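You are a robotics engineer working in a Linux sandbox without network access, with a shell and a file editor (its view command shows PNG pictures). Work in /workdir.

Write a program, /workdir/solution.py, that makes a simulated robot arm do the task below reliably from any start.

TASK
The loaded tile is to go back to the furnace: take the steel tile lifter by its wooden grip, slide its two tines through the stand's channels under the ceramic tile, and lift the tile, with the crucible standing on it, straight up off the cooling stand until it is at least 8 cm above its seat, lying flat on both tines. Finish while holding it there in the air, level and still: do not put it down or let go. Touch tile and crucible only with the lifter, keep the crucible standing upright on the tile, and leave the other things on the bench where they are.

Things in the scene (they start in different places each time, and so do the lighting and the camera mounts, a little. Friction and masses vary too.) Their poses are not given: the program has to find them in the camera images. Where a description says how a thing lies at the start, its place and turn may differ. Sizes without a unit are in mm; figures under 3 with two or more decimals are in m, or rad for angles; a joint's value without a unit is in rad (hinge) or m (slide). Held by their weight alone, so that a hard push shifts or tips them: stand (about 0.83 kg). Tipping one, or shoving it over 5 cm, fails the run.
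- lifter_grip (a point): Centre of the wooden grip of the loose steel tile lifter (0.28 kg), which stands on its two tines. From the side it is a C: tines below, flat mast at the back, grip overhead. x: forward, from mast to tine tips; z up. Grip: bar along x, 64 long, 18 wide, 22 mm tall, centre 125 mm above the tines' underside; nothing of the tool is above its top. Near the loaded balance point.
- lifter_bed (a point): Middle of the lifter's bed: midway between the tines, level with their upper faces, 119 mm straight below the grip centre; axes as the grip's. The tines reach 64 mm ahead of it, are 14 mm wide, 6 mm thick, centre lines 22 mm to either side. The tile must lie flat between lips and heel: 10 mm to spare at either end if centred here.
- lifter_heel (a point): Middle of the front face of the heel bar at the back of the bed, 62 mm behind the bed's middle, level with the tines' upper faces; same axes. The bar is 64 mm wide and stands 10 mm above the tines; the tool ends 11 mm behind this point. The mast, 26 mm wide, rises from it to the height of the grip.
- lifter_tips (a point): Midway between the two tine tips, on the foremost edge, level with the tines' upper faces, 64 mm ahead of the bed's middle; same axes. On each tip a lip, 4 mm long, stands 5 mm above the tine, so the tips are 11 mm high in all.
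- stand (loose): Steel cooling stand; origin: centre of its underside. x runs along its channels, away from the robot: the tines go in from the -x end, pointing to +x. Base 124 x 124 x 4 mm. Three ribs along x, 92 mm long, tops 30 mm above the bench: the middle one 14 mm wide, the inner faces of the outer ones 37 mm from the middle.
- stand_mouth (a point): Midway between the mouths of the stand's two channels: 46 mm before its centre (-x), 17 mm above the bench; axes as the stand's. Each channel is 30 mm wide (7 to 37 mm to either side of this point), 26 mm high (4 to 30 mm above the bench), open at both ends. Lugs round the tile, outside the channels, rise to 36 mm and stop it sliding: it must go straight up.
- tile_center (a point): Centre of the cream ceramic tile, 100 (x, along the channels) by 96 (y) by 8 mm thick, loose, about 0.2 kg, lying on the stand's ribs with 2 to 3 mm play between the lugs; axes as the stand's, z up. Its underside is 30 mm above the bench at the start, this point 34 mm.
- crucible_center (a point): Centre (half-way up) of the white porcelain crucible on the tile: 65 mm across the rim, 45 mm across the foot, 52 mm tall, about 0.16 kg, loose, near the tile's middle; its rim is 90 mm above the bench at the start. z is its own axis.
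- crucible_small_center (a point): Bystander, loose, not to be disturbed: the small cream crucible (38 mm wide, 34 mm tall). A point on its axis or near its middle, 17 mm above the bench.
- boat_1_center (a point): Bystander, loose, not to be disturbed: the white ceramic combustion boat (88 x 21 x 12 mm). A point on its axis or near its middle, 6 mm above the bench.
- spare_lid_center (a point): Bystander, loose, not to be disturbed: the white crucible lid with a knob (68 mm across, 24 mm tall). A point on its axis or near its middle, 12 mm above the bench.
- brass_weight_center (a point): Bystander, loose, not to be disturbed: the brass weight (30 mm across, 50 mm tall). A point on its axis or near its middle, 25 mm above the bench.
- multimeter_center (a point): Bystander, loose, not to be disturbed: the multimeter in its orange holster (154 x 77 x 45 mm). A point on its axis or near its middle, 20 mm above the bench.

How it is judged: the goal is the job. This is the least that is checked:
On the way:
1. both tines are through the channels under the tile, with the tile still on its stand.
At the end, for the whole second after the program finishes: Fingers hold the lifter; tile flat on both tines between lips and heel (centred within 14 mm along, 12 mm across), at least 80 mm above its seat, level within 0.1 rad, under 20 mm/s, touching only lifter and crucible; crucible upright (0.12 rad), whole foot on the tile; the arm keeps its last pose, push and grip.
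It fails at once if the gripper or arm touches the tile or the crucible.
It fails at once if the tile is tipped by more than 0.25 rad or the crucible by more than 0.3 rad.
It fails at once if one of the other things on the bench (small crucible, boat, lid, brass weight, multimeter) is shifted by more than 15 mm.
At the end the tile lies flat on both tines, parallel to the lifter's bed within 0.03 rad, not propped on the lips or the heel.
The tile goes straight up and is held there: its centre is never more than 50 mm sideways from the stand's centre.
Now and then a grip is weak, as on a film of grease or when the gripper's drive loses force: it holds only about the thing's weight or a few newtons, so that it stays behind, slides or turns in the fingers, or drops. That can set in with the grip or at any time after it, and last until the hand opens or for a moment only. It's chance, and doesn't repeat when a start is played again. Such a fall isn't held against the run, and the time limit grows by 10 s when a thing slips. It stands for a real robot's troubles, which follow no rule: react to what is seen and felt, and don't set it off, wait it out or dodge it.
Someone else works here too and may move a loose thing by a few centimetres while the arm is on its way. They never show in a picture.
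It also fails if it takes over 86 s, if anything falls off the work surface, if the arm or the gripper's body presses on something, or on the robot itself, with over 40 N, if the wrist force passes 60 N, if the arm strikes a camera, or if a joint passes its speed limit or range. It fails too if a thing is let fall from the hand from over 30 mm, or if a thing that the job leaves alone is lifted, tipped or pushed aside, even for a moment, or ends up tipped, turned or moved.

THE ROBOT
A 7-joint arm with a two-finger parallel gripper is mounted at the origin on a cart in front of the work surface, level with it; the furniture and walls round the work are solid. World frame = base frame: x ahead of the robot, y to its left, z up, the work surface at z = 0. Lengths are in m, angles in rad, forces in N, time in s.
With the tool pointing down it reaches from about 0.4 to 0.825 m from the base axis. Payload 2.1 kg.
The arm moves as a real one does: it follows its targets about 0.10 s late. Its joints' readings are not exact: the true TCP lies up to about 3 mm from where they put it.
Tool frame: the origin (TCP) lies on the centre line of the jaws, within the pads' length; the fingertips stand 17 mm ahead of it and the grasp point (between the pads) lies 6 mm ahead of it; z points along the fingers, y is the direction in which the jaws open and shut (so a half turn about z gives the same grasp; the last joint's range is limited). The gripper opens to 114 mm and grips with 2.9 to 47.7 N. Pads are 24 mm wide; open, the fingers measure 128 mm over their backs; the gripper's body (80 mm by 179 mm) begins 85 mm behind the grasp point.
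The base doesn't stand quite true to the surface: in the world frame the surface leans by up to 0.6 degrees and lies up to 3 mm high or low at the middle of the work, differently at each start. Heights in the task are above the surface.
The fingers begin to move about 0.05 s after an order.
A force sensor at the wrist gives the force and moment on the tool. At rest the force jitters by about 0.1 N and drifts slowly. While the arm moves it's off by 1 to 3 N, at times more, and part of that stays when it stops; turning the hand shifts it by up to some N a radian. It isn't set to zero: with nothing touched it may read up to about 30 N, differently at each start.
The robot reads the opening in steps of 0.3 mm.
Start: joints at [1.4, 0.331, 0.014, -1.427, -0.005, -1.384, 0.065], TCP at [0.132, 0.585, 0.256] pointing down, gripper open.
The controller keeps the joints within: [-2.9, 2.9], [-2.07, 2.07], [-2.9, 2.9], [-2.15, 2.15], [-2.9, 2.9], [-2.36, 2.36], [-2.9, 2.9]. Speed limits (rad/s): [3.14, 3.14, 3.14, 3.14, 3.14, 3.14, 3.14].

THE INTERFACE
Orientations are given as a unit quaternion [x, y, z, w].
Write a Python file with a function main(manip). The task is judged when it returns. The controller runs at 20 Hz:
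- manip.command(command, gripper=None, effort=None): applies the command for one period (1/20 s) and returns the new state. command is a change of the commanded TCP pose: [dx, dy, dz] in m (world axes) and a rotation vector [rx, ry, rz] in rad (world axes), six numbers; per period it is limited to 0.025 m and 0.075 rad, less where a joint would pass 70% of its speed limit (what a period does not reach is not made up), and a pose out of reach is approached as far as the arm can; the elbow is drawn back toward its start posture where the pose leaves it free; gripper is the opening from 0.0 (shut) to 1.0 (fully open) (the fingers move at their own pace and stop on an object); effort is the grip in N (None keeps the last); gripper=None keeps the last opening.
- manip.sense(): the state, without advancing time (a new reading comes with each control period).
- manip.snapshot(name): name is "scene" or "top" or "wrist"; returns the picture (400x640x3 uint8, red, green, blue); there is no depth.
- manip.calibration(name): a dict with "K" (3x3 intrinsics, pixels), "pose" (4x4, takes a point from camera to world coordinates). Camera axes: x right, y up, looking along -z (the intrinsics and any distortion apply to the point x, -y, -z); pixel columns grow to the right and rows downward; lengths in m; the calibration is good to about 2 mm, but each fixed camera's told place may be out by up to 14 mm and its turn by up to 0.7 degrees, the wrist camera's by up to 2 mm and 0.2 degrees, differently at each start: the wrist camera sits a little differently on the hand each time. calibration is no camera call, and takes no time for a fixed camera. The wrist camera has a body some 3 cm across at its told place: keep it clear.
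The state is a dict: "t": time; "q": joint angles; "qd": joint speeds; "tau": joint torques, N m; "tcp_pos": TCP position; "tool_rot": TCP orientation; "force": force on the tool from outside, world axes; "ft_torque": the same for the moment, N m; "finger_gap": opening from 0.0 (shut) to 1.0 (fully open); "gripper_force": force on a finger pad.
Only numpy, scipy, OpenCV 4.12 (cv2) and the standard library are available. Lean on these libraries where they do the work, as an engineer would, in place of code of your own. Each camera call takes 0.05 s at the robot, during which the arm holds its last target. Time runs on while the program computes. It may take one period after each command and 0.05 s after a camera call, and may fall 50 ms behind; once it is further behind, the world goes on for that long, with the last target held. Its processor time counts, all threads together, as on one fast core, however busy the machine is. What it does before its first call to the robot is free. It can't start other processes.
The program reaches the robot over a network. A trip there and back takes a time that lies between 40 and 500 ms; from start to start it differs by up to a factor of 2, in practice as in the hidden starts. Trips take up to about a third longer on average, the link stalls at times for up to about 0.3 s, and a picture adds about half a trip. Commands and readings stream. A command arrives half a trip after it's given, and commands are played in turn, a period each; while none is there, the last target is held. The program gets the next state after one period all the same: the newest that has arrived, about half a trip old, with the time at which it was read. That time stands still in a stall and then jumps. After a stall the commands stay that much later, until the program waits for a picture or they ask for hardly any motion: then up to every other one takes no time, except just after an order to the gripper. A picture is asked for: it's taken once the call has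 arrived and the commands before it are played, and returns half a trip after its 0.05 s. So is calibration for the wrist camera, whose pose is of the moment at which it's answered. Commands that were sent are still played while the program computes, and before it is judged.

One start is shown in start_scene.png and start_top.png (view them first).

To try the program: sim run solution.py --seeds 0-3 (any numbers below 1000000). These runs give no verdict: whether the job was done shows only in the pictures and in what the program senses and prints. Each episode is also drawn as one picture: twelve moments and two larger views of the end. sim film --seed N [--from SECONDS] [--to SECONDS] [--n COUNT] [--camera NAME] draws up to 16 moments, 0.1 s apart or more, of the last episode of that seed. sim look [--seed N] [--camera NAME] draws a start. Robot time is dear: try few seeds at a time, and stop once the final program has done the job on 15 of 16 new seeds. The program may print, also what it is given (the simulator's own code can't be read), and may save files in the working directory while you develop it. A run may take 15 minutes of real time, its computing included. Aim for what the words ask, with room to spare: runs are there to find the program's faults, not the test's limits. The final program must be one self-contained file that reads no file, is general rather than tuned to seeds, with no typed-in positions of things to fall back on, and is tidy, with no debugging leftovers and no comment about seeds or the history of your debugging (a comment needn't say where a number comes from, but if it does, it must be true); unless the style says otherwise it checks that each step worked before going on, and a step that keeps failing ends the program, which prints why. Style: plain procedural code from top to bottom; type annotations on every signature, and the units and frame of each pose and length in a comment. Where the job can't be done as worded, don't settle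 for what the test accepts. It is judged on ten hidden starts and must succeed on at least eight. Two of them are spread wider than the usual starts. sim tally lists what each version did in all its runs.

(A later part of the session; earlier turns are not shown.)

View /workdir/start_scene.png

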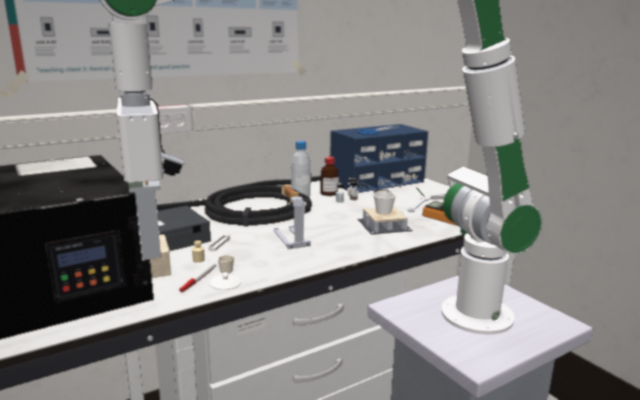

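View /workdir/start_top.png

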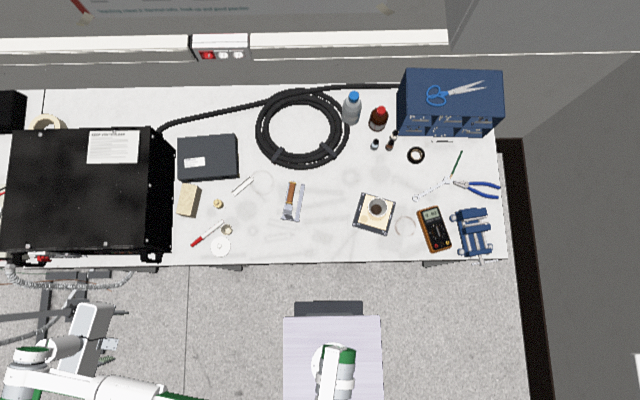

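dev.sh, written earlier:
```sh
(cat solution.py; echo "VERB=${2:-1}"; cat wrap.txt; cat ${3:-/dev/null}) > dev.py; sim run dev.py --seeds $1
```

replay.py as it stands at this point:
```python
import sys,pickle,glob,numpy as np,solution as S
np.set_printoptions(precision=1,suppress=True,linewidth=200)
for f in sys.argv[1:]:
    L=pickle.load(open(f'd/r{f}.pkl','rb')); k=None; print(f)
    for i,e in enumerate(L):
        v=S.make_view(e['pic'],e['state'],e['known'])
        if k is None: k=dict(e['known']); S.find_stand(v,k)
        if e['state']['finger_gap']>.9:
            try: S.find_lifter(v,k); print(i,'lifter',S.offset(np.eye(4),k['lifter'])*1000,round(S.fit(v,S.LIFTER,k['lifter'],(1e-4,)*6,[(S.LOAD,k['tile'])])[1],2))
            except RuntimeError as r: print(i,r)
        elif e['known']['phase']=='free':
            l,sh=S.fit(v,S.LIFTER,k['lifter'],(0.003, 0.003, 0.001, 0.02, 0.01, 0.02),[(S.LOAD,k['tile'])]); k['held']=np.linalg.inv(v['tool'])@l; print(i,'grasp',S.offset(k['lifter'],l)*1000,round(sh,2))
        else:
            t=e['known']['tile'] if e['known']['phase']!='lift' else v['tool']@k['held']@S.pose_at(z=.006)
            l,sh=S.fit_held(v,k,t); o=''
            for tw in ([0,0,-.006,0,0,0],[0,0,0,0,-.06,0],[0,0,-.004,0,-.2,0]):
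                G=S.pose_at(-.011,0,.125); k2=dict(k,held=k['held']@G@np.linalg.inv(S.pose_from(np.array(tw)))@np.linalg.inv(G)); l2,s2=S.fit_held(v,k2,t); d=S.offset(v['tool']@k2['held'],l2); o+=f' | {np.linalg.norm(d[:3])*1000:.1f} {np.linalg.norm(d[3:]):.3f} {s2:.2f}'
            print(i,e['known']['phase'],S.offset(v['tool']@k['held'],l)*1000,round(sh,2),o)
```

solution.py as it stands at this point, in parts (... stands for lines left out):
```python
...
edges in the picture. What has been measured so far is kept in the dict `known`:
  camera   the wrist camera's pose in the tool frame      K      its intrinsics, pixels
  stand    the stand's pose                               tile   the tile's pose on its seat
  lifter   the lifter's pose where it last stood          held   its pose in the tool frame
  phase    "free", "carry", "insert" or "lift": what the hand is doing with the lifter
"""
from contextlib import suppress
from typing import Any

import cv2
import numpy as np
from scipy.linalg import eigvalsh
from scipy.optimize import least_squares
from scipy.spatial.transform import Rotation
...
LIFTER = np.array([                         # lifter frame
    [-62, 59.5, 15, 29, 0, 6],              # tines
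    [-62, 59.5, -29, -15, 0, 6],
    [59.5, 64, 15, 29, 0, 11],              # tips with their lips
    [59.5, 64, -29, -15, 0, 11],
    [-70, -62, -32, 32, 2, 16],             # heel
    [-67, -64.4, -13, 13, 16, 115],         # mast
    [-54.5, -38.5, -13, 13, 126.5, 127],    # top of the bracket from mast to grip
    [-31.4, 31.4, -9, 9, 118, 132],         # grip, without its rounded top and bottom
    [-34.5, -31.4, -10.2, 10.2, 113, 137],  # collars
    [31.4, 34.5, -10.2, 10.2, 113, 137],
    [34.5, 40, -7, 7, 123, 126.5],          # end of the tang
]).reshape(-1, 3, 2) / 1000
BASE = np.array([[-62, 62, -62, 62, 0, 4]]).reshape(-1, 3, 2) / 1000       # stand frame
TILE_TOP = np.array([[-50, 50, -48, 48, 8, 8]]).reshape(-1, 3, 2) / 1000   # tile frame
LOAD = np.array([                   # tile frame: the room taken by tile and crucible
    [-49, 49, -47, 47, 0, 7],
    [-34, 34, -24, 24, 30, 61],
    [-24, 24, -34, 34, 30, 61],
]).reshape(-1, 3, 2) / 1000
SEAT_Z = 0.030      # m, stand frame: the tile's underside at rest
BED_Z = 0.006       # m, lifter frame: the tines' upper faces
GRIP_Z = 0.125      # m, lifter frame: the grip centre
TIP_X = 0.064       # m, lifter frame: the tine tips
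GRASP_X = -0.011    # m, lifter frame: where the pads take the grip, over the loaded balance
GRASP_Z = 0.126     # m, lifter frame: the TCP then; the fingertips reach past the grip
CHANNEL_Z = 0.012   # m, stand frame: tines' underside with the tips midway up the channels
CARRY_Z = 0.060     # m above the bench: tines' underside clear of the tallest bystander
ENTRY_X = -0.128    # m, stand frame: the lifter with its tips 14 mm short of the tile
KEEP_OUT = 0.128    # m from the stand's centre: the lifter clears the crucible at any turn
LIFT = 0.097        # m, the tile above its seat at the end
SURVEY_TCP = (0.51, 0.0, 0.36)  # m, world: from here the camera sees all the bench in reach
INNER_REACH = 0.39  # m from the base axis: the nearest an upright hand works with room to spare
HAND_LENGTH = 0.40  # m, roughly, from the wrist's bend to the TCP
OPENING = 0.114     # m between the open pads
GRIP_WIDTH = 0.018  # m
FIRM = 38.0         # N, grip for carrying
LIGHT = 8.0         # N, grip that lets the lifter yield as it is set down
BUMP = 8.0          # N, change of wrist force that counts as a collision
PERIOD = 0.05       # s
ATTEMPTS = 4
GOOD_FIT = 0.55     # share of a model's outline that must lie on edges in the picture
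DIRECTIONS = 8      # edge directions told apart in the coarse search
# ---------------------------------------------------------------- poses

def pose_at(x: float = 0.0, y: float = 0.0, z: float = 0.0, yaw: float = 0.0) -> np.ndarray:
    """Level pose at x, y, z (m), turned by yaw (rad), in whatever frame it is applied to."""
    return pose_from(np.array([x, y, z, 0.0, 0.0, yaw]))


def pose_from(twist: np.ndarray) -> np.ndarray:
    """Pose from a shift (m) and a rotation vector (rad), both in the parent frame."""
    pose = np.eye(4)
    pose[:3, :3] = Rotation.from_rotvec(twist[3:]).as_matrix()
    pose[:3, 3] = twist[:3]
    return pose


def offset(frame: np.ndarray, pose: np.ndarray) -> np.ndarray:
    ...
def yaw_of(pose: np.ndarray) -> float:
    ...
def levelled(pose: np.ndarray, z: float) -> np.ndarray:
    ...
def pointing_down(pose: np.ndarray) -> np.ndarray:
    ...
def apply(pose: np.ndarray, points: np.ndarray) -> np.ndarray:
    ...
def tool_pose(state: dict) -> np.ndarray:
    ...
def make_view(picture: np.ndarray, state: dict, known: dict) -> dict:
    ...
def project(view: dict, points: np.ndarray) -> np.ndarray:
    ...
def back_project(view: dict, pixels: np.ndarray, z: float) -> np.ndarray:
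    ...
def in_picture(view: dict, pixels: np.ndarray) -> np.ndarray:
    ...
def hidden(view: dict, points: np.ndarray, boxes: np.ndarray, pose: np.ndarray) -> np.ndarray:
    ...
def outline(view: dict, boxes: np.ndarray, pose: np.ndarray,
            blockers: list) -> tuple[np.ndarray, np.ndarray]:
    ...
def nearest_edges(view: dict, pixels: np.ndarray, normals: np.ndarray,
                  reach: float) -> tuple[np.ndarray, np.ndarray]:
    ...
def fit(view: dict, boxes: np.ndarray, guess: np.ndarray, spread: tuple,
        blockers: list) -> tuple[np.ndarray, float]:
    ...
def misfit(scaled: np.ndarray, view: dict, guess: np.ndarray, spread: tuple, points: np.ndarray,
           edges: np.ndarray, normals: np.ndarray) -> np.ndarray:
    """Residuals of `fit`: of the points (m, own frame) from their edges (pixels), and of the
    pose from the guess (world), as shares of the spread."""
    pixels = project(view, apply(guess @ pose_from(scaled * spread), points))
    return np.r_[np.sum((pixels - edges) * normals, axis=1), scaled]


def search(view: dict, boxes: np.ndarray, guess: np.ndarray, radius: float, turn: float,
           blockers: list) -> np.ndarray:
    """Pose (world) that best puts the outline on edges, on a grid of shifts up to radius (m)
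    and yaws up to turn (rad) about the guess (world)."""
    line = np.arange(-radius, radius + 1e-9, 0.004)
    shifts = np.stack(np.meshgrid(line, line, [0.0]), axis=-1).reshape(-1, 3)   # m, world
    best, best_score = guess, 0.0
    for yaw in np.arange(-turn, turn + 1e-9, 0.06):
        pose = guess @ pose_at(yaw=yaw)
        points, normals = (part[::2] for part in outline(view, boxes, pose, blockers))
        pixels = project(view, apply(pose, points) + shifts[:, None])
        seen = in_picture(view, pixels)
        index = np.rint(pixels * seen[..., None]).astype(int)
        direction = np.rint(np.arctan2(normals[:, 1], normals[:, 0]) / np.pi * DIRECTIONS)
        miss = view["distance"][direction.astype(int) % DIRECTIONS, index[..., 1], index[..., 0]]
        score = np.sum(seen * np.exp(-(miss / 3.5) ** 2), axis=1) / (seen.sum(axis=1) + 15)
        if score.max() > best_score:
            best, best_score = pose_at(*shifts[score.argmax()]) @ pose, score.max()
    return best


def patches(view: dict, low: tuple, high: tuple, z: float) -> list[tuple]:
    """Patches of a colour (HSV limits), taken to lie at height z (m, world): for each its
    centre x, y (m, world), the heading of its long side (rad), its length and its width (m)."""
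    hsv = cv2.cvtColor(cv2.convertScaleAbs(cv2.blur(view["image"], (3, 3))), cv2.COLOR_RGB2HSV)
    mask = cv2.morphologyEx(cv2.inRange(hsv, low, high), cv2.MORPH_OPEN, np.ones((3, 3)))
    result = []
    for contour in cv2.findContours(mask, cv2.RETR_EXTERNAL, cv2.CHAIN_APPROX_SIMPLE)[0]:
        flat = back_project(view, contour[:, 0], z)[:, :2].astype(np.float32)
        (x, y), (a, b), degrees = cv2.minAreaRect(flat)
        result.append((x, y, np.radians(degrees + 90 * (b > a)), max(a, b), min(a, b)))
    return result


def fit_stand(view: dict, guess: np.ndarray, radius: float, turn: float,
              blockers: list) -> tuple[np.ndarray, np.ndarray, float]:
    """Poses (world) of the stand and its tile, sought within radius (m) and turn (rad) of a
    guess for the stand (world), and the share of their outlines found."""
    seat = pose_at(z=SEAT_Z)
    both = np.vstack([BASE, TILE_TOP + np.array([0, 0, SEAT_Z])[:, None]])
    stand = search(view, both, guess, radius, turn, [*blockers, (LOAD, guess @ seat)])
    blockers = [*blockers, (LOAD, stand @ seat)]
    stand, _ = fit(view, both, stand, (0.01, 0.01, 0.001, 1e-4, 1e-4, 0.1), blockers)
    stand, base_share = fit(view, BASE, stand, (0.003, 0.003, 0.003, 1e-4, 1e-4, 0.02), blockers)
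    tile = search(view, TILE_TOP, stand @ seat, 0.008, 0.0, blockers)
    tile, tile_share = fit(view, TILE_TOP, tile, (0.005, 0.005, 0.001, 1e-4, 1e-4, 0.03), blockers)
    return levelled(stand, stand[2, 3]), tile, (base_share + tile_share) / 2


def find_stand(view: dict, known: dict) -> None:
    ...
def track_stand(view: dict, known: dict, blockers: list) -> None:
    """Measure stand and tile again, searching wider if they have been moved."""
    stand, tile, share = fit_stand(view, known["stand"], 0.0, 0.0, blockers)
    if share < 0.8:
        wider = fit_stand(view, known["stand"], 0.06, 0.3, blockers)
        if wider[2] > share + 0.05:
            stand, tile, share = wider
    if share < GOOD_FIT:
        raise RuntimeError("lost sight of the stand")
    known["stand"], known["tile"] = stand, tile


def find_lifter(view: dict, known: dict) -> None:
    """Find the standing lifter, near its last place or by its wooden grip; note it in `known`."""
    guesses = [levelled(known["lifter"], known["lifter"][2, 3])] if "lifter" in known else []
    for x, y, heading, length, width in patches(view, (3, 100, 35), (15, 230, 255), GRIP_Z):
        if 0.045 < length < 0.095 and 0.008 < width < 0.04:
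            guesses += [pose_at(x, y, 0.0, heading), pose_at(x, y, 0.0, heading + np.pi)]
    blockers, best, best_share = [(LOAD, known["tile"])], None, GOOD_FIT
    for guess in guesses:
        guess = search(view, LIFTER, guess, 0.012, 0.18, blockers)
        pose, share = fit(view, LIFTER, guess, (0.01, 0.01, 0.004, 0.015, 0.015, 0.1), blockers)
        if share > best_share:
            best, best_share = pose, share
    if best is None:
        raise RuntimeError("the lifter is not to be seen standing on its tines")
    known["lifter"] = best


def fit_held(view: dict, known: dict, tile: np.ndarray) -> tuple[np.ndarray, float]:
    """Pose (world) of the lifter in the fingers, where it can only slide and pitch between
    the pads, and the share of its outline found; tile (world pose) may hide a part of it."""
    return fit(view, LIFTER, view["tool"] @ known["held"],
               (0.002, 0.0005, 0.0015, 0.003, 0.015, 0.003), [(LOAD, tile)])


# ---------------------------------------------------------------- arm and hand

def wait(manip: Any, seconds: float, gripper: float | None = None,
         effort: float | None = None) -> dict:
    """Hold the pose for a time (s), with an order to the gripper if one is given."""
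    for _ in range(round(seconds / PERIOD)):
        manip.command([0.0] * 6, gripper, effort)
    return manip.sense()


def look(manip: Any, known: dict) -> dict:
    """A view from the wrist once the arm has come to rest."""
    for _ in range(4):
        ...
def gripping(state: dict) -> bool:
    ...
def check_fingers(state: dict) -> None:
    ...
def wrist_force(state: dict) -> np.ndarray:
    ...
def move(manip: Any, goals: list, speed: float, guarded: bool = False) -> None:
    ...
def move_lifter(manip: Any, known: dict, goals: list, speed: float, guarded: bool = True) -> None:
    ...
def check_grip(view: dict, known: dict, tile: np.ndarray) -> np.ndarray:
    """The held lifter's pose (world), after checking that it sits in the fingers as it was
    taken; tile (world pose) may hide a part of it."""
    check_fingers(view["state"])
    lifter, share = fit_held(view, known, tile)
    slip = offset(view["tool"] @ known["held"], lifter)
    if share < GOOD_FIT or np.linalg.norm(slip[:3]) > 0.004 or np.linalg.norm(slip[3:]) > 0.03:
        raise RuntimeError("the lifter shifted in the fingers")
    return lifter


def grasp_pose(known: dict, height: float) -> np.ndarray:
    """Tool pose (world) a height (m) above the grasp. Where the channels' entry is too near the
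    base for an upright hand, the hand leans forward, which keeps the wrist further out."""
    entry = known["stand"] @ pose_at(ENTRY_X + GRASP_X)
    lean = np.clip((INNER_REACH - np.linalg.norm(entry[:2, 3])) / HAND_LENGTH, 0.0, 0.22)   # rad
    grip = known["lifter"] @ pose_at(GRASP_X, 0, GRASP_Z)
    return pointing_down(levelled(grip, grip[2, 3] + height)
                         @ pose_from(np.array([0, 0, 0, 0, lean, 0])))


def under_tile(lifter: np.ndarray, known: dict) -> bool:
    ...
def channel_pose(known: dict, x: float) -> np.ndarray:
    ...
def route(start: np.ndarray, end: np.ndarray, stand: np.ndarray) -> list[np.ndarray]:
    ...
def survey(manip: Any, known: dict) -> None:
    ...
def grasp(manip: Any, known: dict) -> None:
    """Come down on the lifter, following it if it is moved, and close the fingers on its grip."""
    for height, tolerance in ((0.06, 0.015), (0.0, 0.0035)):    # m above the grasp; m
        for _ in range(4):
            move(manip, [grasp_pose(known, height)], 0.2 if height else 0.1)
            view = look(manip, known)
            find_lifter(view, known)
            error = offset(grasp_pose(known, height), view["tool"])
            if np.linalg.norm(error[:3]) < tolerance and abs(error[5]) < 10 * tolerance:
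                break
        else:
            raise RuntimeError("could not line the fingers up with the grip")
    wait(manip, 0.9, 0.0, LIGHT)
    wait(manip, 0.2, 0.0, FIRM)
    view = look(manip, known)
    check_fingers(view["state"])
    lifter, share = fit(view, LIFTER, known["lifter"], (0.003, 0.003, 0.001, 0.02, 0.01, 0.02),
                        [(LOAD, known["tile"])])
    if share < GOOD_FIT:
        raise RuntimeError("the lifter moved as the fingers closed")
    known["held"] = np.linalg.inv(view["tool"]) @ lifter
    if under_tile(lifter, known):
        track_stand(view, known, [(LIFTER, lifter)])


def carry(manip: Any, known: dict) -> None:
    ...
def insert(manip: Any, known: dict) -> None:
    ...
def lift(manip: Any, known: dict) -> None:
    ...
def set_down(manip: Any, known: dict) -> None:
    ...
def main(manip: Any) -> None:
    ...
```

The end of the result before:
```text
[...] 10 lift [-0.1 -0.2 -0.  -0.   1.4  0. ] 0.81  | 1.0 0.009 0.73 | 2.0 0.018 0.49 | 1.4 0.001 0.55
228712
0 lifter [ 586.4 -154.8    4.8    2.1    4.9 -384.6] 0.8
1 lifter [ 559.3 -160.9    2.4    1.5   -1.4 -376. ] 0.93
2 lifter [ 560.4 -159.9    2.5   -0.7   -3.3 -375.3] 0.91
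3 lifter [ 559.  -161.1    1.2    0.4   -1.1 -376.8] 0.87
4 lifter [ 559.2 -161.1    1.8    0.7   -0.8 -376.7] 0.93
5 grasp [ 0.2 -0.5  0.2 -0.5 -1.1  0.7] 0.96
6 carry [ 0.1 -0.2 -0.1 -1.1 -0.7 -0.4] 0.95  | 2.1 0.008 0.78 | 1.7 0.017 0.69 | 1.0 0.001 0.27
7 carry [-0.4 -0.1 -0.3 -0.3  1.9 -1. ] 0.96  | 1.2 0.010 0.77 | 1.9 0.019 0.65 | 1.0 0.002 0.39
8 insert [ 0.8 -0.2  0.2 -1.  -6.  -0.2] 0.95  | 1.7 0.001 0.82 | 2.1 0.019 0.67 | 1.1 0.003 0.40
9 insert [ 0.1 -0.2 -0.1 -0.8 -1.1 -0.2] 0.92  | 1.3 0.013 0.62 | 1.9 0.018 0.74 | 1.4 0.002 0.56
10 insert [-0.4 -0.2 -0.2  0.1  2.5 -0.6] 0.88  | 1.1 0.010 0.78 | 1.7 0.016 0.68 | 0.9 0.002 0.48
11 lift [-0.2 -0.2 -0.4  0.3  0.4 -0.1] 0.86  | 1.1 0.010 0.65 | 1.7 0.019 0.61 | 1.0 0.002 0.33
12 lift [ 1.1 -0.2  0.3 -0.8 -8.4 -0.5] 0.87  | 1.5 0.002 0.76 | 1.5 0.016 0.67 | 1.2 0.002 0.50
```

```bash
cd /workdir; cat > ed.py <<'E'
s=open('solution.py').read()
def R(a,b):
    global s
    assert s.count(a)==1,a
    s=s.replace(a,b)
a=s.index('def search'); b=s.index('def patches')
s=s[:a]+'''def search(view: dict, boxes: np.ndarray, poses: list, shifts: np.ndarray, slack: float,
           blockers: list) -> np.ndarray:
    """Of the poses (world), each moved by each of the shifts (m, world), the one that best puts
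    the outline on edges, to within slack (pixels)."""
    best, best_score = poses[0], 0.0
    for pose in poses:
        points, normals = (part[::2] for part in outline(view, boxes, pose, blockers))
        pixels = project(view, apply(pose, points) + shifts[:, None])
        seen = in_picture(view, pixels)
        index = np.rint(pixels * seen[..., None]).astype(int)
        direction = np.rint(np.arctan2(normals[:, 1], normals[:, 0]) / np.pi * DIRECTIONS)
        miss = view["distance"][direction.astype(int) % DIRECTIONS, index[..., 1], index[..., 0]]
        score = np.sum(seen * np.exp(-(miss / slack) ** 2), axis=1) / (seen.sum(axis=1) + 15)
        if score.max() > best_score:
            best, best_score = pose_at(*shifts[score.argmax()]) @ pose, score.max()
    return best


def search_bench(view: dict, boxes: np.ndarray, guess: np.ndarray, radius: float, turn: float,
                 blockers: list) -> np.ndarray:
    """Coarse pose (world) of a model within radius (m) and turn (rad) of a level guess (world)."""
    line = np.arange(-radius, radius + 1e-9, 0.004)
    poses = [guess @ pose_at(yaw=yaw) for yaw in np.arange(-turn, turn + 1e-9, 0.06)]
    return search(view, boxes, poses, np.array(list(product(line, line, [0.0]))), 3.5, blockers)


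'''+s[b:]
R('stand = search(view, both, guess, radius, turn, [*','stand = search_bench(view, both, guess, radius, turn, [*')
R('tile = search(view','tile = search_bench(view')
R('guess = search(view','guess = search_bench(view')
R('from typing','from itertools import product\nfrom typing')
a=s.index('def fit_held'); b=s.index('# ---------------------------------------------------------------- arm')
s=s[:a]+'''def fit_held(view: dict, known: dict, tile: np.ndarray) -> tuple[np.ndarray, float]:
    """Pose (world) of the lifter in the fingers, where it can only slide and pitch between
    the pads, and the share of its outline found; tile (world pose) may hide a part of it."""
    lifter, pivot = view["tool"] @ known["held"], pose_at(GRASP_X, 0, GRIP_Z)
    blockers, spread = [(LOAD, tile)], (0.002, 0.0005, 0.0015, 0.003, 0.015, 0.003)
    pitched = [lifter @ pivot @ pitch(angle) @ np.linalg.inv(pivot)
               for angle in np.arange(-0.3, 0.2, 0.02)]
    slides = np.array(list(product(np.arange(-0.006, 0.0061, 0.001), [0.0],
                                   np.arange(-0.016, 0.0041, 0.002))))   # m, lifter frame
    slipped = search(view, LIFTER, pitched, slides @ lifter[:3, :3].T, 1.8, blockers)
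    stayed, moved = (fit(view, LIFTER, guess, spread, blockers) for guess in (lifter, slipped))
    return moved if moved[1] > stayed[1] + 0.04 else stayed


'''+s[b:]
R('def pose_from','''def pitch(angle: float) -> np.ndarray:
    """Pose turned by an angle (rad) about y, in whatever frame it is applied to."""
    return pose_from(np.array([0.0, 0.0, 0.0, 0.0, angle, 0.0]))


def pose_from''')
R('''height)
                         @ pose_from(np.array([0, 0, 0, 0, lean, 0])))''','''height) @ pitch(lean))''')
R('''after checking that it sits in the fingers as it was
    taken; tile''','''after checking that it has not slipped since the
    last look; tile''')
R('''    if share < GOOD_FIT or np.linalg.norm(slip[:3]) > 0.004 or np.linalg.norm(slip[3:]) > 0.03:
        raise RuntimeError("the lifter shifted in the fingers")
''','''    if share < GOOD_FIT:
        raise RuntimeError("the lifter is not to be seen in the fingers as it was taken")
    known["held"] = np.linalg.inv(view["tool"]) @ lifter
    if np.linalg.norm(slip[:3]) > 0.005 or np.linalg.norm(slip[3:]) > 0.035:
        raise RuntimeError("the lifter slipped in the fingers")
''')
open('solution.py','w').write(s)
s=open('replay.py').read()
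R("round(sh,2),o)","round(sh,2),o); k['held']=np.linalg.inv(v['tool'])@l if sh>.55 else k['held']")
open('replay.py','w').write(s)
s=open('wrap.txt').read()
R("""def check_grip(v,k,t):
    h,sh=fit_held(v,k,t); h=np.linalg.inv(v['tool'])@h
""","""_fh=fit_held
def fit_held(v,k,t):
    l,sh=_fh(v,k,t); h=np.linalg.inv(v['tool'])@l; _LOG[-1]['fits']=[(LIFTER,l,sh,[(LOAD,t)])]
""")
R("return _cg(v,k,t)","return l,sh")
open('wrap.txt','w').write(s)
E
python3 ed.py; time OMP_NUM_THREADS=1 python3 replay.py 225509 228095 228371 228712 | grep -v lifter
```

```text
225509
3 grasp [ 0.1 -0.6  0.3  0.3 -0.4 -1.5] 0.93
4 carry [  22.1   -0.5    4.6   -3.1 -194.9    0.9] 0.18  | 23.3 0.251 0.23 | 30.0 0.255 0.18 | 1.1 0.004 0.16
5 carry [  16.7   -0.7   -9.6    0.8 -187.6   -0.4] 0.21  | 21.7 0.194 0.21 | 25.0 0.242 0.16 | 36.2 0.289 0.14
11 grasp [ 0.  -0.2 -0.1  1.7 -0.9  2.2] 0.93
12 carry [ 0.2  0.   0.1  0.2 -1.6 -0.3] 0.93  | 6.0 0.002 0.93 | 7.8 0.062 0.93 | 24.9 0.202 0.93
13 carry [-0.2 -0.1  0.3 -0.1  2.3  0.2] 0.85  | 5.7 0.002 0.85 | 7.4 0.058 0.85 | 24.4 0.198 0.85
14 insert [-0.6 -0.1 -0.4  0.3  3.1 -0.2] 0.84  | 6.4 0.003 0.84 | 6.9 0.057 0.84 | 24.1 0.197 0.84
15 insert [ 0.   0.1 -0.   0.1  0.1  0.1] 0.83  | 6.0 0.000 0.83 | 7.5 0.060 0.83 | 24.6 0.200 0.83
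16 insert [ 0.5 -0.   0.1  0.1 -3.4 -0. ] 0.81  | 5.9 0.003 0.81 | 8.0 0.063 0.81 | 25.1 0.203 0.81
17 lift [-0.   0.  -0.2 -0.  -0.1 -0.1] 0.8  | 6.2 0.000 0.80 | 7.5 0.060 0.80 | 24.6 0.200 0.80
18 lift [ 1.1 -0.   0.4 -0.5 -7.7 -0.2] 0.8  | 5.7 0.008 0.80 | 8.7 0.068 0.80 | 25.7 0.208 0.80
228095
6 grasp [-0.  -0.3  0.  -0.8  1.5 -2.2] 0.95
7 carry [  3.1  -0.3  -3.5  -2.4 -14.9   0.8] 0.91  | 10.0 0.015 0.91 | 11.2 0.076 0.89 | 28.4 0.215 0.91
8 carry [ 0.4 -0.1  0.1 -0.3 -4.   0. ] 0.9  | 5.9 0.004 0.90 | 7.9 0.064 0.90 | 25.0 0.204 0.90
9 insert [-0.8 -0.1 -0.4  0.   4.6  0.2] 0.92  | 6.4 0.005 0.92 | 6.8 0.055 0.92 | 24.0 0.195 0.92
10 insert [-0.  -0.  -0.1 -0.   0.3  0.1] 0.92  | 6.1 0.000 0.92 | 7.5 0.060 0.92 | 24.6 0.200 0.92
11 insert [ 0.4 -0.   0.3 -0.6 -2.2 -0.2] 0.85  | 5.7 0.002 0.85 | 8.0 0.062 0.85 | 25.0 0.202 0.85
12 insert [-0.1  0.1  0.1 -0.1  1.3 -0.6] 0.88  | 5.9 0.001 0.88 | 7.4 0.059 0.88 | 24.5 0.199 0.88
13 lift [-0.  -0.  -0.1 -0.3 -0.1 -0.1] 0.91  | 6.1 0.000 0.91 | 7.5 0.060 0.91 | 24.6 0.200 0.91
14 lift [-0.  -0.   0.1 -0.3  0.3 -0.3] 0.9  | 5.9 0.001 0.90 | 7.5 0.060 0.90 | 24.6 0.200 0.90
15 lift [-0.  -0.   0.  -0.2  0.1 -0.2] 0.89  | 6.0 0.000 0.89 | 7.5 0.060 0.89 | 24.6 0.200 0.89
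16 lift [ 0.  -0.  -0.1 -0.1 -0.5  0. ] 0.9  | 6.1 0.001 0.90 | 7.5 0.061 0.90 | 24.6 0.201 0.90
22 grasp [-0.3 -0.1 -0.4  0.7  1.4 -1.4] 0.94
23 insert [ 2.8 -0.2 -8.7 -1.3 -9.6  0.2] 0.86  | 15.0 0.011 0.86 | 13.2 0.070 0.86 | 30.0 0.210 0.86
24 insert [ 0.  -0.1  0.  -1.  -0.2  0.1] 0.9  | 6.0 0.001 0.90 | 7.6 0.060 0.90 | 24.7 0.200 0.90
25 insert [ 0.  -0.1  0.  -0.7 -0.3 -0.1] 0.93  | 6.0 0.001 0.93 | 7.6 0.060 0.93 | 24.7 0.200 0.93
30 grasp [-0.3 -0.5 -0.1  1.8  1.3 -2.2] 0.94
31 insert [ 0.  -0.1 -0.  -0.4 -0.1  0.5] 0.95  | 6.0 0.001 0.95 | 7.5 0.060 0.95 | 24.6 0.200 0.95
32 lift [-0.  -0.  -0.  -0.4  0.3  0.3] 0.95  | 6.0 0.001 0.95 | 7.5 0.060 0.95 | 24.6 0.200 0.95
33 lift [-0.4 -0.  -0.1 -0.4  2.7 -0.5] 0.94  | 6.2 0.003 0.94 | 7.1 0.057 0.94 | 24.3 0.197 0.94
228371
3 grasp [ 0.4 -0.1  0.5 -1.2 -2.4  0.2] 0.97
4 carry [ 0.  -0.1  0.  -0.2  0.  -0.5] 0.97  | 6.0 0.000 0.97 | 7.5 0.060 0.97 | 24.6 0.200 0.97
5 carry [ 0.  -0.1  0.1  0.1 -0.7  0.3] 0.95  | 5.9 0.001 0.95 | 7.6 0.061 0.95 | 24.6 0.201 0.95
6 insert [-0.2 -0.   0.  -0.3  1.6 -0.2] 0.94  | 6.0 0.002 0.94 | 7.3 0.058 0.94 | 24.4 0.198 0.94
7 insert [ 0.5 -0.   0.2 -0.4 -3.2 -0.3] 0.93  | 5.8 0.003 0.93 | 6.5 0.054 0.94 | 23.7 0.193 0.94
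8 insert [-0.3 -0.  -0.3  0.3  2.5 -0.2] 0.86  | 6.3 0.003 0.86 | 7.2 0.057 0.86 | 24.4 0.198 0.88
9 lift [-0.2  0.  -0.2 -0.1  1.  -0.1] 0.85  | 6.2 0.001 0.85 | 7.3 0.059 0.85 | 24.5 0.199 0.85
10 lift [ 0.  -0.   0.1 -0.2  0.2  0. ] 0.82  | 5.9 0.000 0.82 | 7.6 0.060 0.82 | 24.6 0.200 0.82
228712
5 grasp [ 0.2 -0.5  0.2 -0.5 -1.1  0.7] 0.96
6 carry [ 0.1 -0.2 -0.1 -1.1 -0.7 -0.4] 0.95  | 6.1 0.001 0.95 | 7.6 0.061 0.95 | 24.7 0.201 0.95
7 carry [-0.4  0.  -0.2  0.3  2.5 -0.9] 0.95  | 6.2 0.003 0.95 | 7.1 0.057 0.95 | 24.3 0.197 0.95
8 insert [ 1.2 -0.1  0.5 -0.6 -7.9  0.3] 0.95  | 5.6 0.008 0.95 | 8.7 0.068 0.95 | 25.7 0.208 0.95
9 insert [-0.4 -0.  -0.1 -0.4  2.5 -0.1] 0.92  | 6.1 0.003 0.92 | 7.2 0.058 0.92 | 24.3 0.198 0.92
10 insert [-0.5 -0.  -0.1  0.2  4.3 -0.5] 0.92  | 6.3 0.007 0.90 | 7.0 0.056 0.92 | 24.1 0.196 0.92
11 lift [-0.1  0.  -0.3  0.1 -0.8 -0.3] 0.92  | 6.3 0.001 0.92 | 7.4 0.061 0.92 | 24.6 0.201 0.92
12 lift [ 1.3 -0.   0.6 -0.9 -8.6 -0.1] 0.89  | 5.6 0.009 0.89 | 8.9 0.069 0.89 | 25.8 0.209 0.89

real	0m38.287s
user	0m38.275s
sys	0m0.228s
```

```bash
cd /workdir; sh dev.sh 110; for s in 139 100 142; do sh dev.sh $s | grep -v "^    #.*\(free\|lift\)" | cut -c1-170; done
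```

```text
seed 110: ran (28.47 s, 2.38 s of it while the program computed)
  peaks (forces smoothed over 0.04 s; joint_speed as a share of its limit): {'wrist_N': 7.03, 'joint_speed': 0.2}
  printed:
    #0 t=3.9 free tcp [513.7   0.5 365.4] F [-12.8  -3.1  -1.6] M [ 106.5 -406.  -299.1] gap 114.0 gf 0.0 q4 -1.38
        lifter [531.6 149.9   3.6  -4.   -5.4 416.7] [0.99, 0.98, 0.98, 0.85, 0.5] stand [482.7 -48.8   0.4 232.3]
    #1 t=6.2 free tcp [520.3 145.6 188.4] F [-10.6  -3.7  -1.8] M [ 148.1 -351.7 -225.3] gap 114.0 gf 0.0 q4 -1.60
        lifter [532.8 150.    3.8  -1.7 -10.9 413.2] [0.95, 0.95, 0.39] stand [482.7 -48.8   0.4 232.3]
    #2 t=8.0 free tcp [521.2 146.1 130. ] F [-10.5  -3.6  -1.4] M [ 130.8 -360.  -214.1] gap 114.0 gf 0.0 q4 -1.68
        lifter [532.5 150.7   3.5  -1.1 -11.4 415.5] [0.93, 0.68, 0.39] stand [482.7 -48.8   0.4 232.3]
    #3 t=10.0 free tcp [521.2 146.2 130.6] F [-10.9  -3.5  -1.2] M [ 100.4 -315.9 -219.1] gap 17.8 gf 38.0 q4 -1.68
    #4 t=11.8 carry tcp [522.5 146.6 190.2] F [-10.2  -3.7  -4.5] M [ 167.7 -428.5 -221.8] gap 17.8 gf 38.0 q4 -1.60
        slip [ 0.2  0.1  0.2  0.3 -0.5  0.2] 0.86 in stand [ 94.7 182.7  63.3   0.3  -0.6 183.9]
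    #5 t=15.6 carry tcp [347.3 -80.5 186.9] F [-11.4  -3.1  -3.8] M [ 135.5 -487.4 -262.1] gap 17.8 gf 38.0 q4 -2.01
        slip [-0.   0.1 -0.   0.6  0.1 -0.8] 0.93 in stand [-128.1    0.2   59.9    0.7    0.3   -0.6]
        stand [482.  -47.6   1.1 233.2] tile [ 0.   0.5 29.4  0. ] [0.97, 0.97]
    #6 t=17.6 insert tcp [347.1 -79.4 139.7] F [-11.5  -3.5  -4.2] M [ 143.9 -481.4 -267.8] gap 17.8 gf 38.0 q4 -2.08
        slip [  1.8  -0.    0.6  -0.3 -11.4   0.4] 0.91 in stand [-125.8   -0.1   12.7   -0.5  -11.6    0.1]
        stand [481.7 -47.7   1.  232.5] tile [ 0.3  0.4 29.3  0.8] [0.95, 0.96]
    #7 t=19.7 insert tcp [402.8 -65.9 138.9] F [-11.3  -3.4  -4.1] M [ 140.7 -498.9 -262.4] gap 17.8 gf 38.0 q4 -1.96
        slip [-3.2 -0.1 -1.5  0.2 19.4  0.2] 0.96 in stand [-73.    0.2  10.3   0.8  19.8  -0.1]
        stand [482.2 -47.6   1.2 232.7] tile [-0.5  0.4 28.6  0. ] [0.92, 0.98]
    #8 t=22.2 insert tcp [471.8 -49.8 140.4] F [-11.7  -3.4  -4.3] M [ 135.5 -493.5 -268. ] gap 17.8 gf 38.0 q4 -1.82
        slip [ 1.4  0.1  0.8 -0.1 -7.7  0.8] 0.9 in stand [ 1.2 -0.  12.5 -0.2 -7.3  0.9]
        stand [482.  -48.4   0.8 232.8] tile [-0.3  0.4 29.1 -0.9] [0.97, 0.97]
    #9 t=24.2 lift tcp [472.  -49.6 155.7] F [-11.3  -3.2  -8.2] M [ 143.2 -517.7 -259.7] gap 17.8 gf 38.0 q4 -1.81
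        slip [-0.   0.  -0.1 -0.1  0.1  0.2] 0.88 in stand [ 0.9  0.9 28.1  0.1 -0.1  0.2]
    #10 t=26.8 lift tcp [472.9 -49.7 248.8] F [-11.5  -3.3  -8. ] M [ 146.4 -521.  -269.9] gap 17.8 gf 38.0 q4 -1.67
        slip [-0.5 -0.1 -0.1 -0.2  3.7 -0.1] 0.91 in stand [  1.3   0.5 121.   -0.2   3.3   1.2]
    holding the tile 97 mm above its seat
    end tile in lifter [-0.6 -0.5  5.4  1.  -4.   1.5] 0.94
    d/r230884.pkl
seed 110 drawn, picture: /workdir/pics/film_8_110.png
1 run
seed 139: ran (31.03 s, 2.38 s of it while the program computed)
  peaks (forces smoothed over 0.04 s; joint_speed as a share of its limit): {'wrist_N': 6.47, 'joint_speed': 0.23}
  printed:
        lifter [ 588.5 -212.3    3.4   -0.9    1.1 -439.9] [0.99, 0.96, 0.98, 0.41, 0.8] stand [ 491.1   43.8    0.2 -475.3]
        lifter [ 588.5 -211.6    4.2   -2.9    4.3 -433.2] [0.9, 0.27, 0.65] stand [ 491.1   43.8    0.2 -475.3]
        lifter [ 587.3 -211.6    2.4   -3.1    4.8 -435.4] [0.91, 0.35, 0.9] stand [ 491.1   43.8    0.2 -475.3]
    #4 t=12.6 carry tcp [ 577.7 -207.4  189.9] F [  5.   -4.4 -11.9] M [-319.3 -171.6  -87.5] gap 17.8 gf 38.0 q4 -1.47
        slip [ 0.1 -0.   0.1  0.4 -0.5  0.6] 0.74 in stand [ 203.  -183.1   62.7    0.3   -1.2   40.7]
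    #5 t=18.0 carry tcp [367.1 107.5 186.9] F [  5.4  -4.9 -11.6] M [-372.  -192.8  -96.1] gap 17.8 gf 38.0 q4 -2.05
        slip [-0.1  0.   0.6 -0.5  1.9 -0.7] 0.72 in stand [-128.6    0.1   60.3   -0.7    2.5    0.2]
        stand [ 492.4   45.5    2.7 -476.8] tile [ 1.1 -0.8 29.5 -2.4] [0.97, 0.97]
    #6 t=20.0 insert tcp [369.2 108.3 140.8] F [  5.1  -5.  -11.5] M [-324.4 -168.1  -92.4] gap 17.8 gf 38.0 q4 -2.10
        slip [-0.4 -0.  -0.1 -0.1  2.5  0. ] 0.66 in stand [-127.6   -0.6   11.6   -0.7    3.1   -0.5]
        stand [ 492.3   47.2    2.7 -473.3] tile [ 0.9 -0.9 29.4 -0.5] [0.97, 0.97]
    #7 t=22.2 insert tcp [421.4  83.3 141.5] F [  5.1  -4.8 -11.7] M [-325.8 -171.6  -93.6] gap 17.8 gf 38.0 q4 -1.99
        slip [-0.2 -0.  -0.2 -0.6  1.1 -1.5] 0.83 in stand [-68.6   0.   12.2   0.1   0.6  -2.6]
        stand [ 492.2   46.6    2.6 -474. ] tile [ 0.7 -0.9 29.  -0.2] [0.78, 0.88]
    #8 t=24.6 insert tcp [482.8  51.5 141.2] F [  5.3  -4.7 -11.7] M [-321.  -170.4 -101.8] gap 17.8 gf 38.0 q4 -1.86
        slip [ 0.6 -0.1 -0.2 -0.2 -5.1  0.5] 0.63 in stand [ 0.9  0.4 11.7  0.1 -4.7  1.3]
        stand [ 491.9   46.8    2.4 -472.7] tile [ 0.3 -0.9 29.1 -1.2] [0.97, 0.88]
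        slip [-0.1 -0.   0.   0.2  0.3  0.2] 0.75 in stand [ 1.3  0.2 28.   0.2  0.1  0.7]
        slip [ 0.7 -0.   0.7 -1.1 -4.4 -0.9] 0.7 in stand [  2.1   0.3 121.7  -1.3  -4.2  -0.5]
    holding the tile 95 mm above its seat
    end tile in lifter [-1.5 -0.7  2.4 -0.3  1.  -1.4] 0.83
    d/r231244.pkl
seed 139 drawn, picture: /workdir/pics/film_9_139.png
1 run
seed 100: ran (40.48 s, 2.58 s of it while the program computed)
  peaks (forces smoothed over 0.04 s; joint_speed as a share of its limit): {'wrist_N': 20.32, 'joint_speed': 0.39}
  printed:
        lifter [ 502.8 -107.4    3.6   -1.4   -0.1    7.6] [0.95, 0.93, 0.92, 0.94, 0.45] stand [ 550.8  206.5   -0.2 -253.8]
        lifter [ 500.9 -108.2    2.4   -4.6    4.1    7.3] [0.92, 0.43, 0.92] stand [ 550.8  206.5   -0.2 -253.8]
        lifter [ 500.9 -108.2    1.7   -5.     2.8    7.3] [0.92, 0.92, 0.35] stand [ 550.8  206.5   -0.2 -253.8]
    #4 t=11.7 carry tcp [ 490.  -108.3  188.4] F [ 6.  -9.2 -8.5] M [ -88.4 -138.    87.3] gap 17.8 gf 38.0 q4 -1.76
        slip [ 0.1  0.   0.   0.4 -0.7  0.3] 0.97 in stand [  31.2 -317.1   62.1    0.5   -1.3  261.5]
    #5 t=15.9 carry tcp [415.8 241.5 186.1] F [ 5.9 -8.6 -7.5] M [ -99.8 -133.    86.8] gap 17.8 gf 38.0 q4 -1.85
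        slip [ 0.  -0.   0.   0.5 -0.2 -0.2] 0.95 in stand [-128.3   -0.2   59.8    0.4    0.2   -0.7]
        stand [ 551.6  208.4   -0.  -251.5] tile [ 0.2  1.  29.   0.5] [0.97, 0.97]
    attempt 1 failed: the lifter struck something
    #6 t=17.9 insert tcp [428.7 239.8 147.1] F [ 8.4 -9.  14.8] M [-274.  -233.2  106.4] gap 17.8 gf 38.0 q4 -1.88
    #7 t=18.5 insert tcp [428.7 239.8 147.2] F [ 8.4 -8.9 15. ] M [-284.2 -230.7  109.6] gap 17.8 gf 38.0 q4 -1.88
    attempt 2 failed: the lifter is not to be seen standing on its tines
    attempt 3 failed: the lifter is not to be seen standing on its tines
    attempt 4 failed: the lifter is not to be seen standing on its tines
    giving up after 4 attempts
    d/r231809.pkl
seed 100 drawn, picture: /workdir/pics/film_10_100.png
1 run
seed 142: ran (29.15 s, 2.34 s of it while the program computed)
  peaks (forces smoothed over 0.04 s; joint_speed as a share of its limit): {'wrist_N': 6.84, 'joint_speed': 0.22}
  printed:
        lifter [ 438.7  215.3    2.7    5.9    4.2 -104.3] [0.96, 0.94, 0.96, 0.47, 0.83] stand [561.3 -40.9  -1.7 313. ]
        lifter [ 440.9  217.2    3.9    8.5    2.6 -100.7] [0.88, 0.39, 0.88] stand [561.3 -40.9  -1.7 313. ]
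        lifter [ 440.9  217.2    3.6    9.4    2.1 -101.4] [0.8, 0.36, 0.81] stand [561.3 -40.9  -1.7 313. ]
    #4 t=12.1 carry tcp [430.2 219.4 189.7] F [ -0.7 -10.   -7.6] M [425.3 -25.7 -84. ] gap 17.8 gf 38.0 q4 -1.81
        slip [ 0.2 -0.1  0.1 -0.3 -1.5  1.4] 0.85 in stand [ -34.7  282.9   65.7   -0.5   -1.8 -411.6]
    #5 t=16.6 carry tcp [430.1 -83.4 184.8] F [-1.3 -8.2 -7.5] M [ 361.    21.4 -168.4] gap 17.8 gf 38.0 q4 -1.90
        slip [  2.5   0.1   1.2  -0.3 -15.6   1.6] 0.85 in stand [-124.3   -0.8   62.    -0.8  -17.2    0.7]
        stand [561.9 -41.2  -0.3 314.5] tile [ 0.4 -0.2 29.2 -1.6] [0.96, 0.97]
    #6 t=18.7 insert tcp [431.1 -82.5 135.6] F [-1.2 -8.4 -7.6] M [ 362.    -1.5 -168.7] gap 17.8 gf 38.0 q4 -1.96
        slip [ 0.1 -0.   0.1  0.  -0.4  1.3] 0.84 in stand [-125.8    0.6   11.3    1.2    1.     1.7]
        stand [561.4 -41.   -1.  312.6] tile [ 0.6 -0.2 29.3  1. ] [0.91, 0.97]
    #7 t=20.7 insert tcp [484.6 -65.3 135.6] F [-1.  -8.4 -7.7] M [ 374.9   14.  -173.2] gap 17.8 gf 38.0 q4 -1.85
        slip [-1.1 -0.1 -0.1 -0.3  8.3  0.3] 0.81 in stand [-70.2  -0.3  11.9  -0.5   8.4  -0. ]
        stand [561.7 -41.4  -1.2 312.9] tile [ 0.1 -0.3 29.  -0.4] [0.88, 0.96]
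    #8 t=23.0 insert tcp [550.5 -44.1 135.6] F [-1.1 -8.5 -7.7] M [ 373.5   19.9 -171.3] gap 17.8 gf 38.0 q4 -1.71
        slip [-1.  -0.1 -0.6  0.3  6.6 -0.6] 0.72 in stand [-1.1 -0.  11.5  0.3  6.4 -0.6]
        stand [561.8 -41.7  -1.1 314. ] tile [-0.5 -0.3 28.9  0.6] [0.96, 0.97]
        slip [ 0.3  0.1 -0.   0.2 -2.5 -0.2] 0.76 in stand [-1.3  0.7 27.5  0.5 -1.6 -1.4]
        slip [ 1.  -0.1  0.5 -0.4 -6.  -0. ] 0.68 in stand [  0.7   0.1 121.9  -0.7  -7.3  -1.7]
    holding the tile 95 mm above its seat
    end tile in lifter [-0.7  0.   2.4  1.   6.2 -4.9] 0.9
    d/r232184.pkl
seed 142 drawn, picture: /workdir/pics/film_11_142.png
1 run
```

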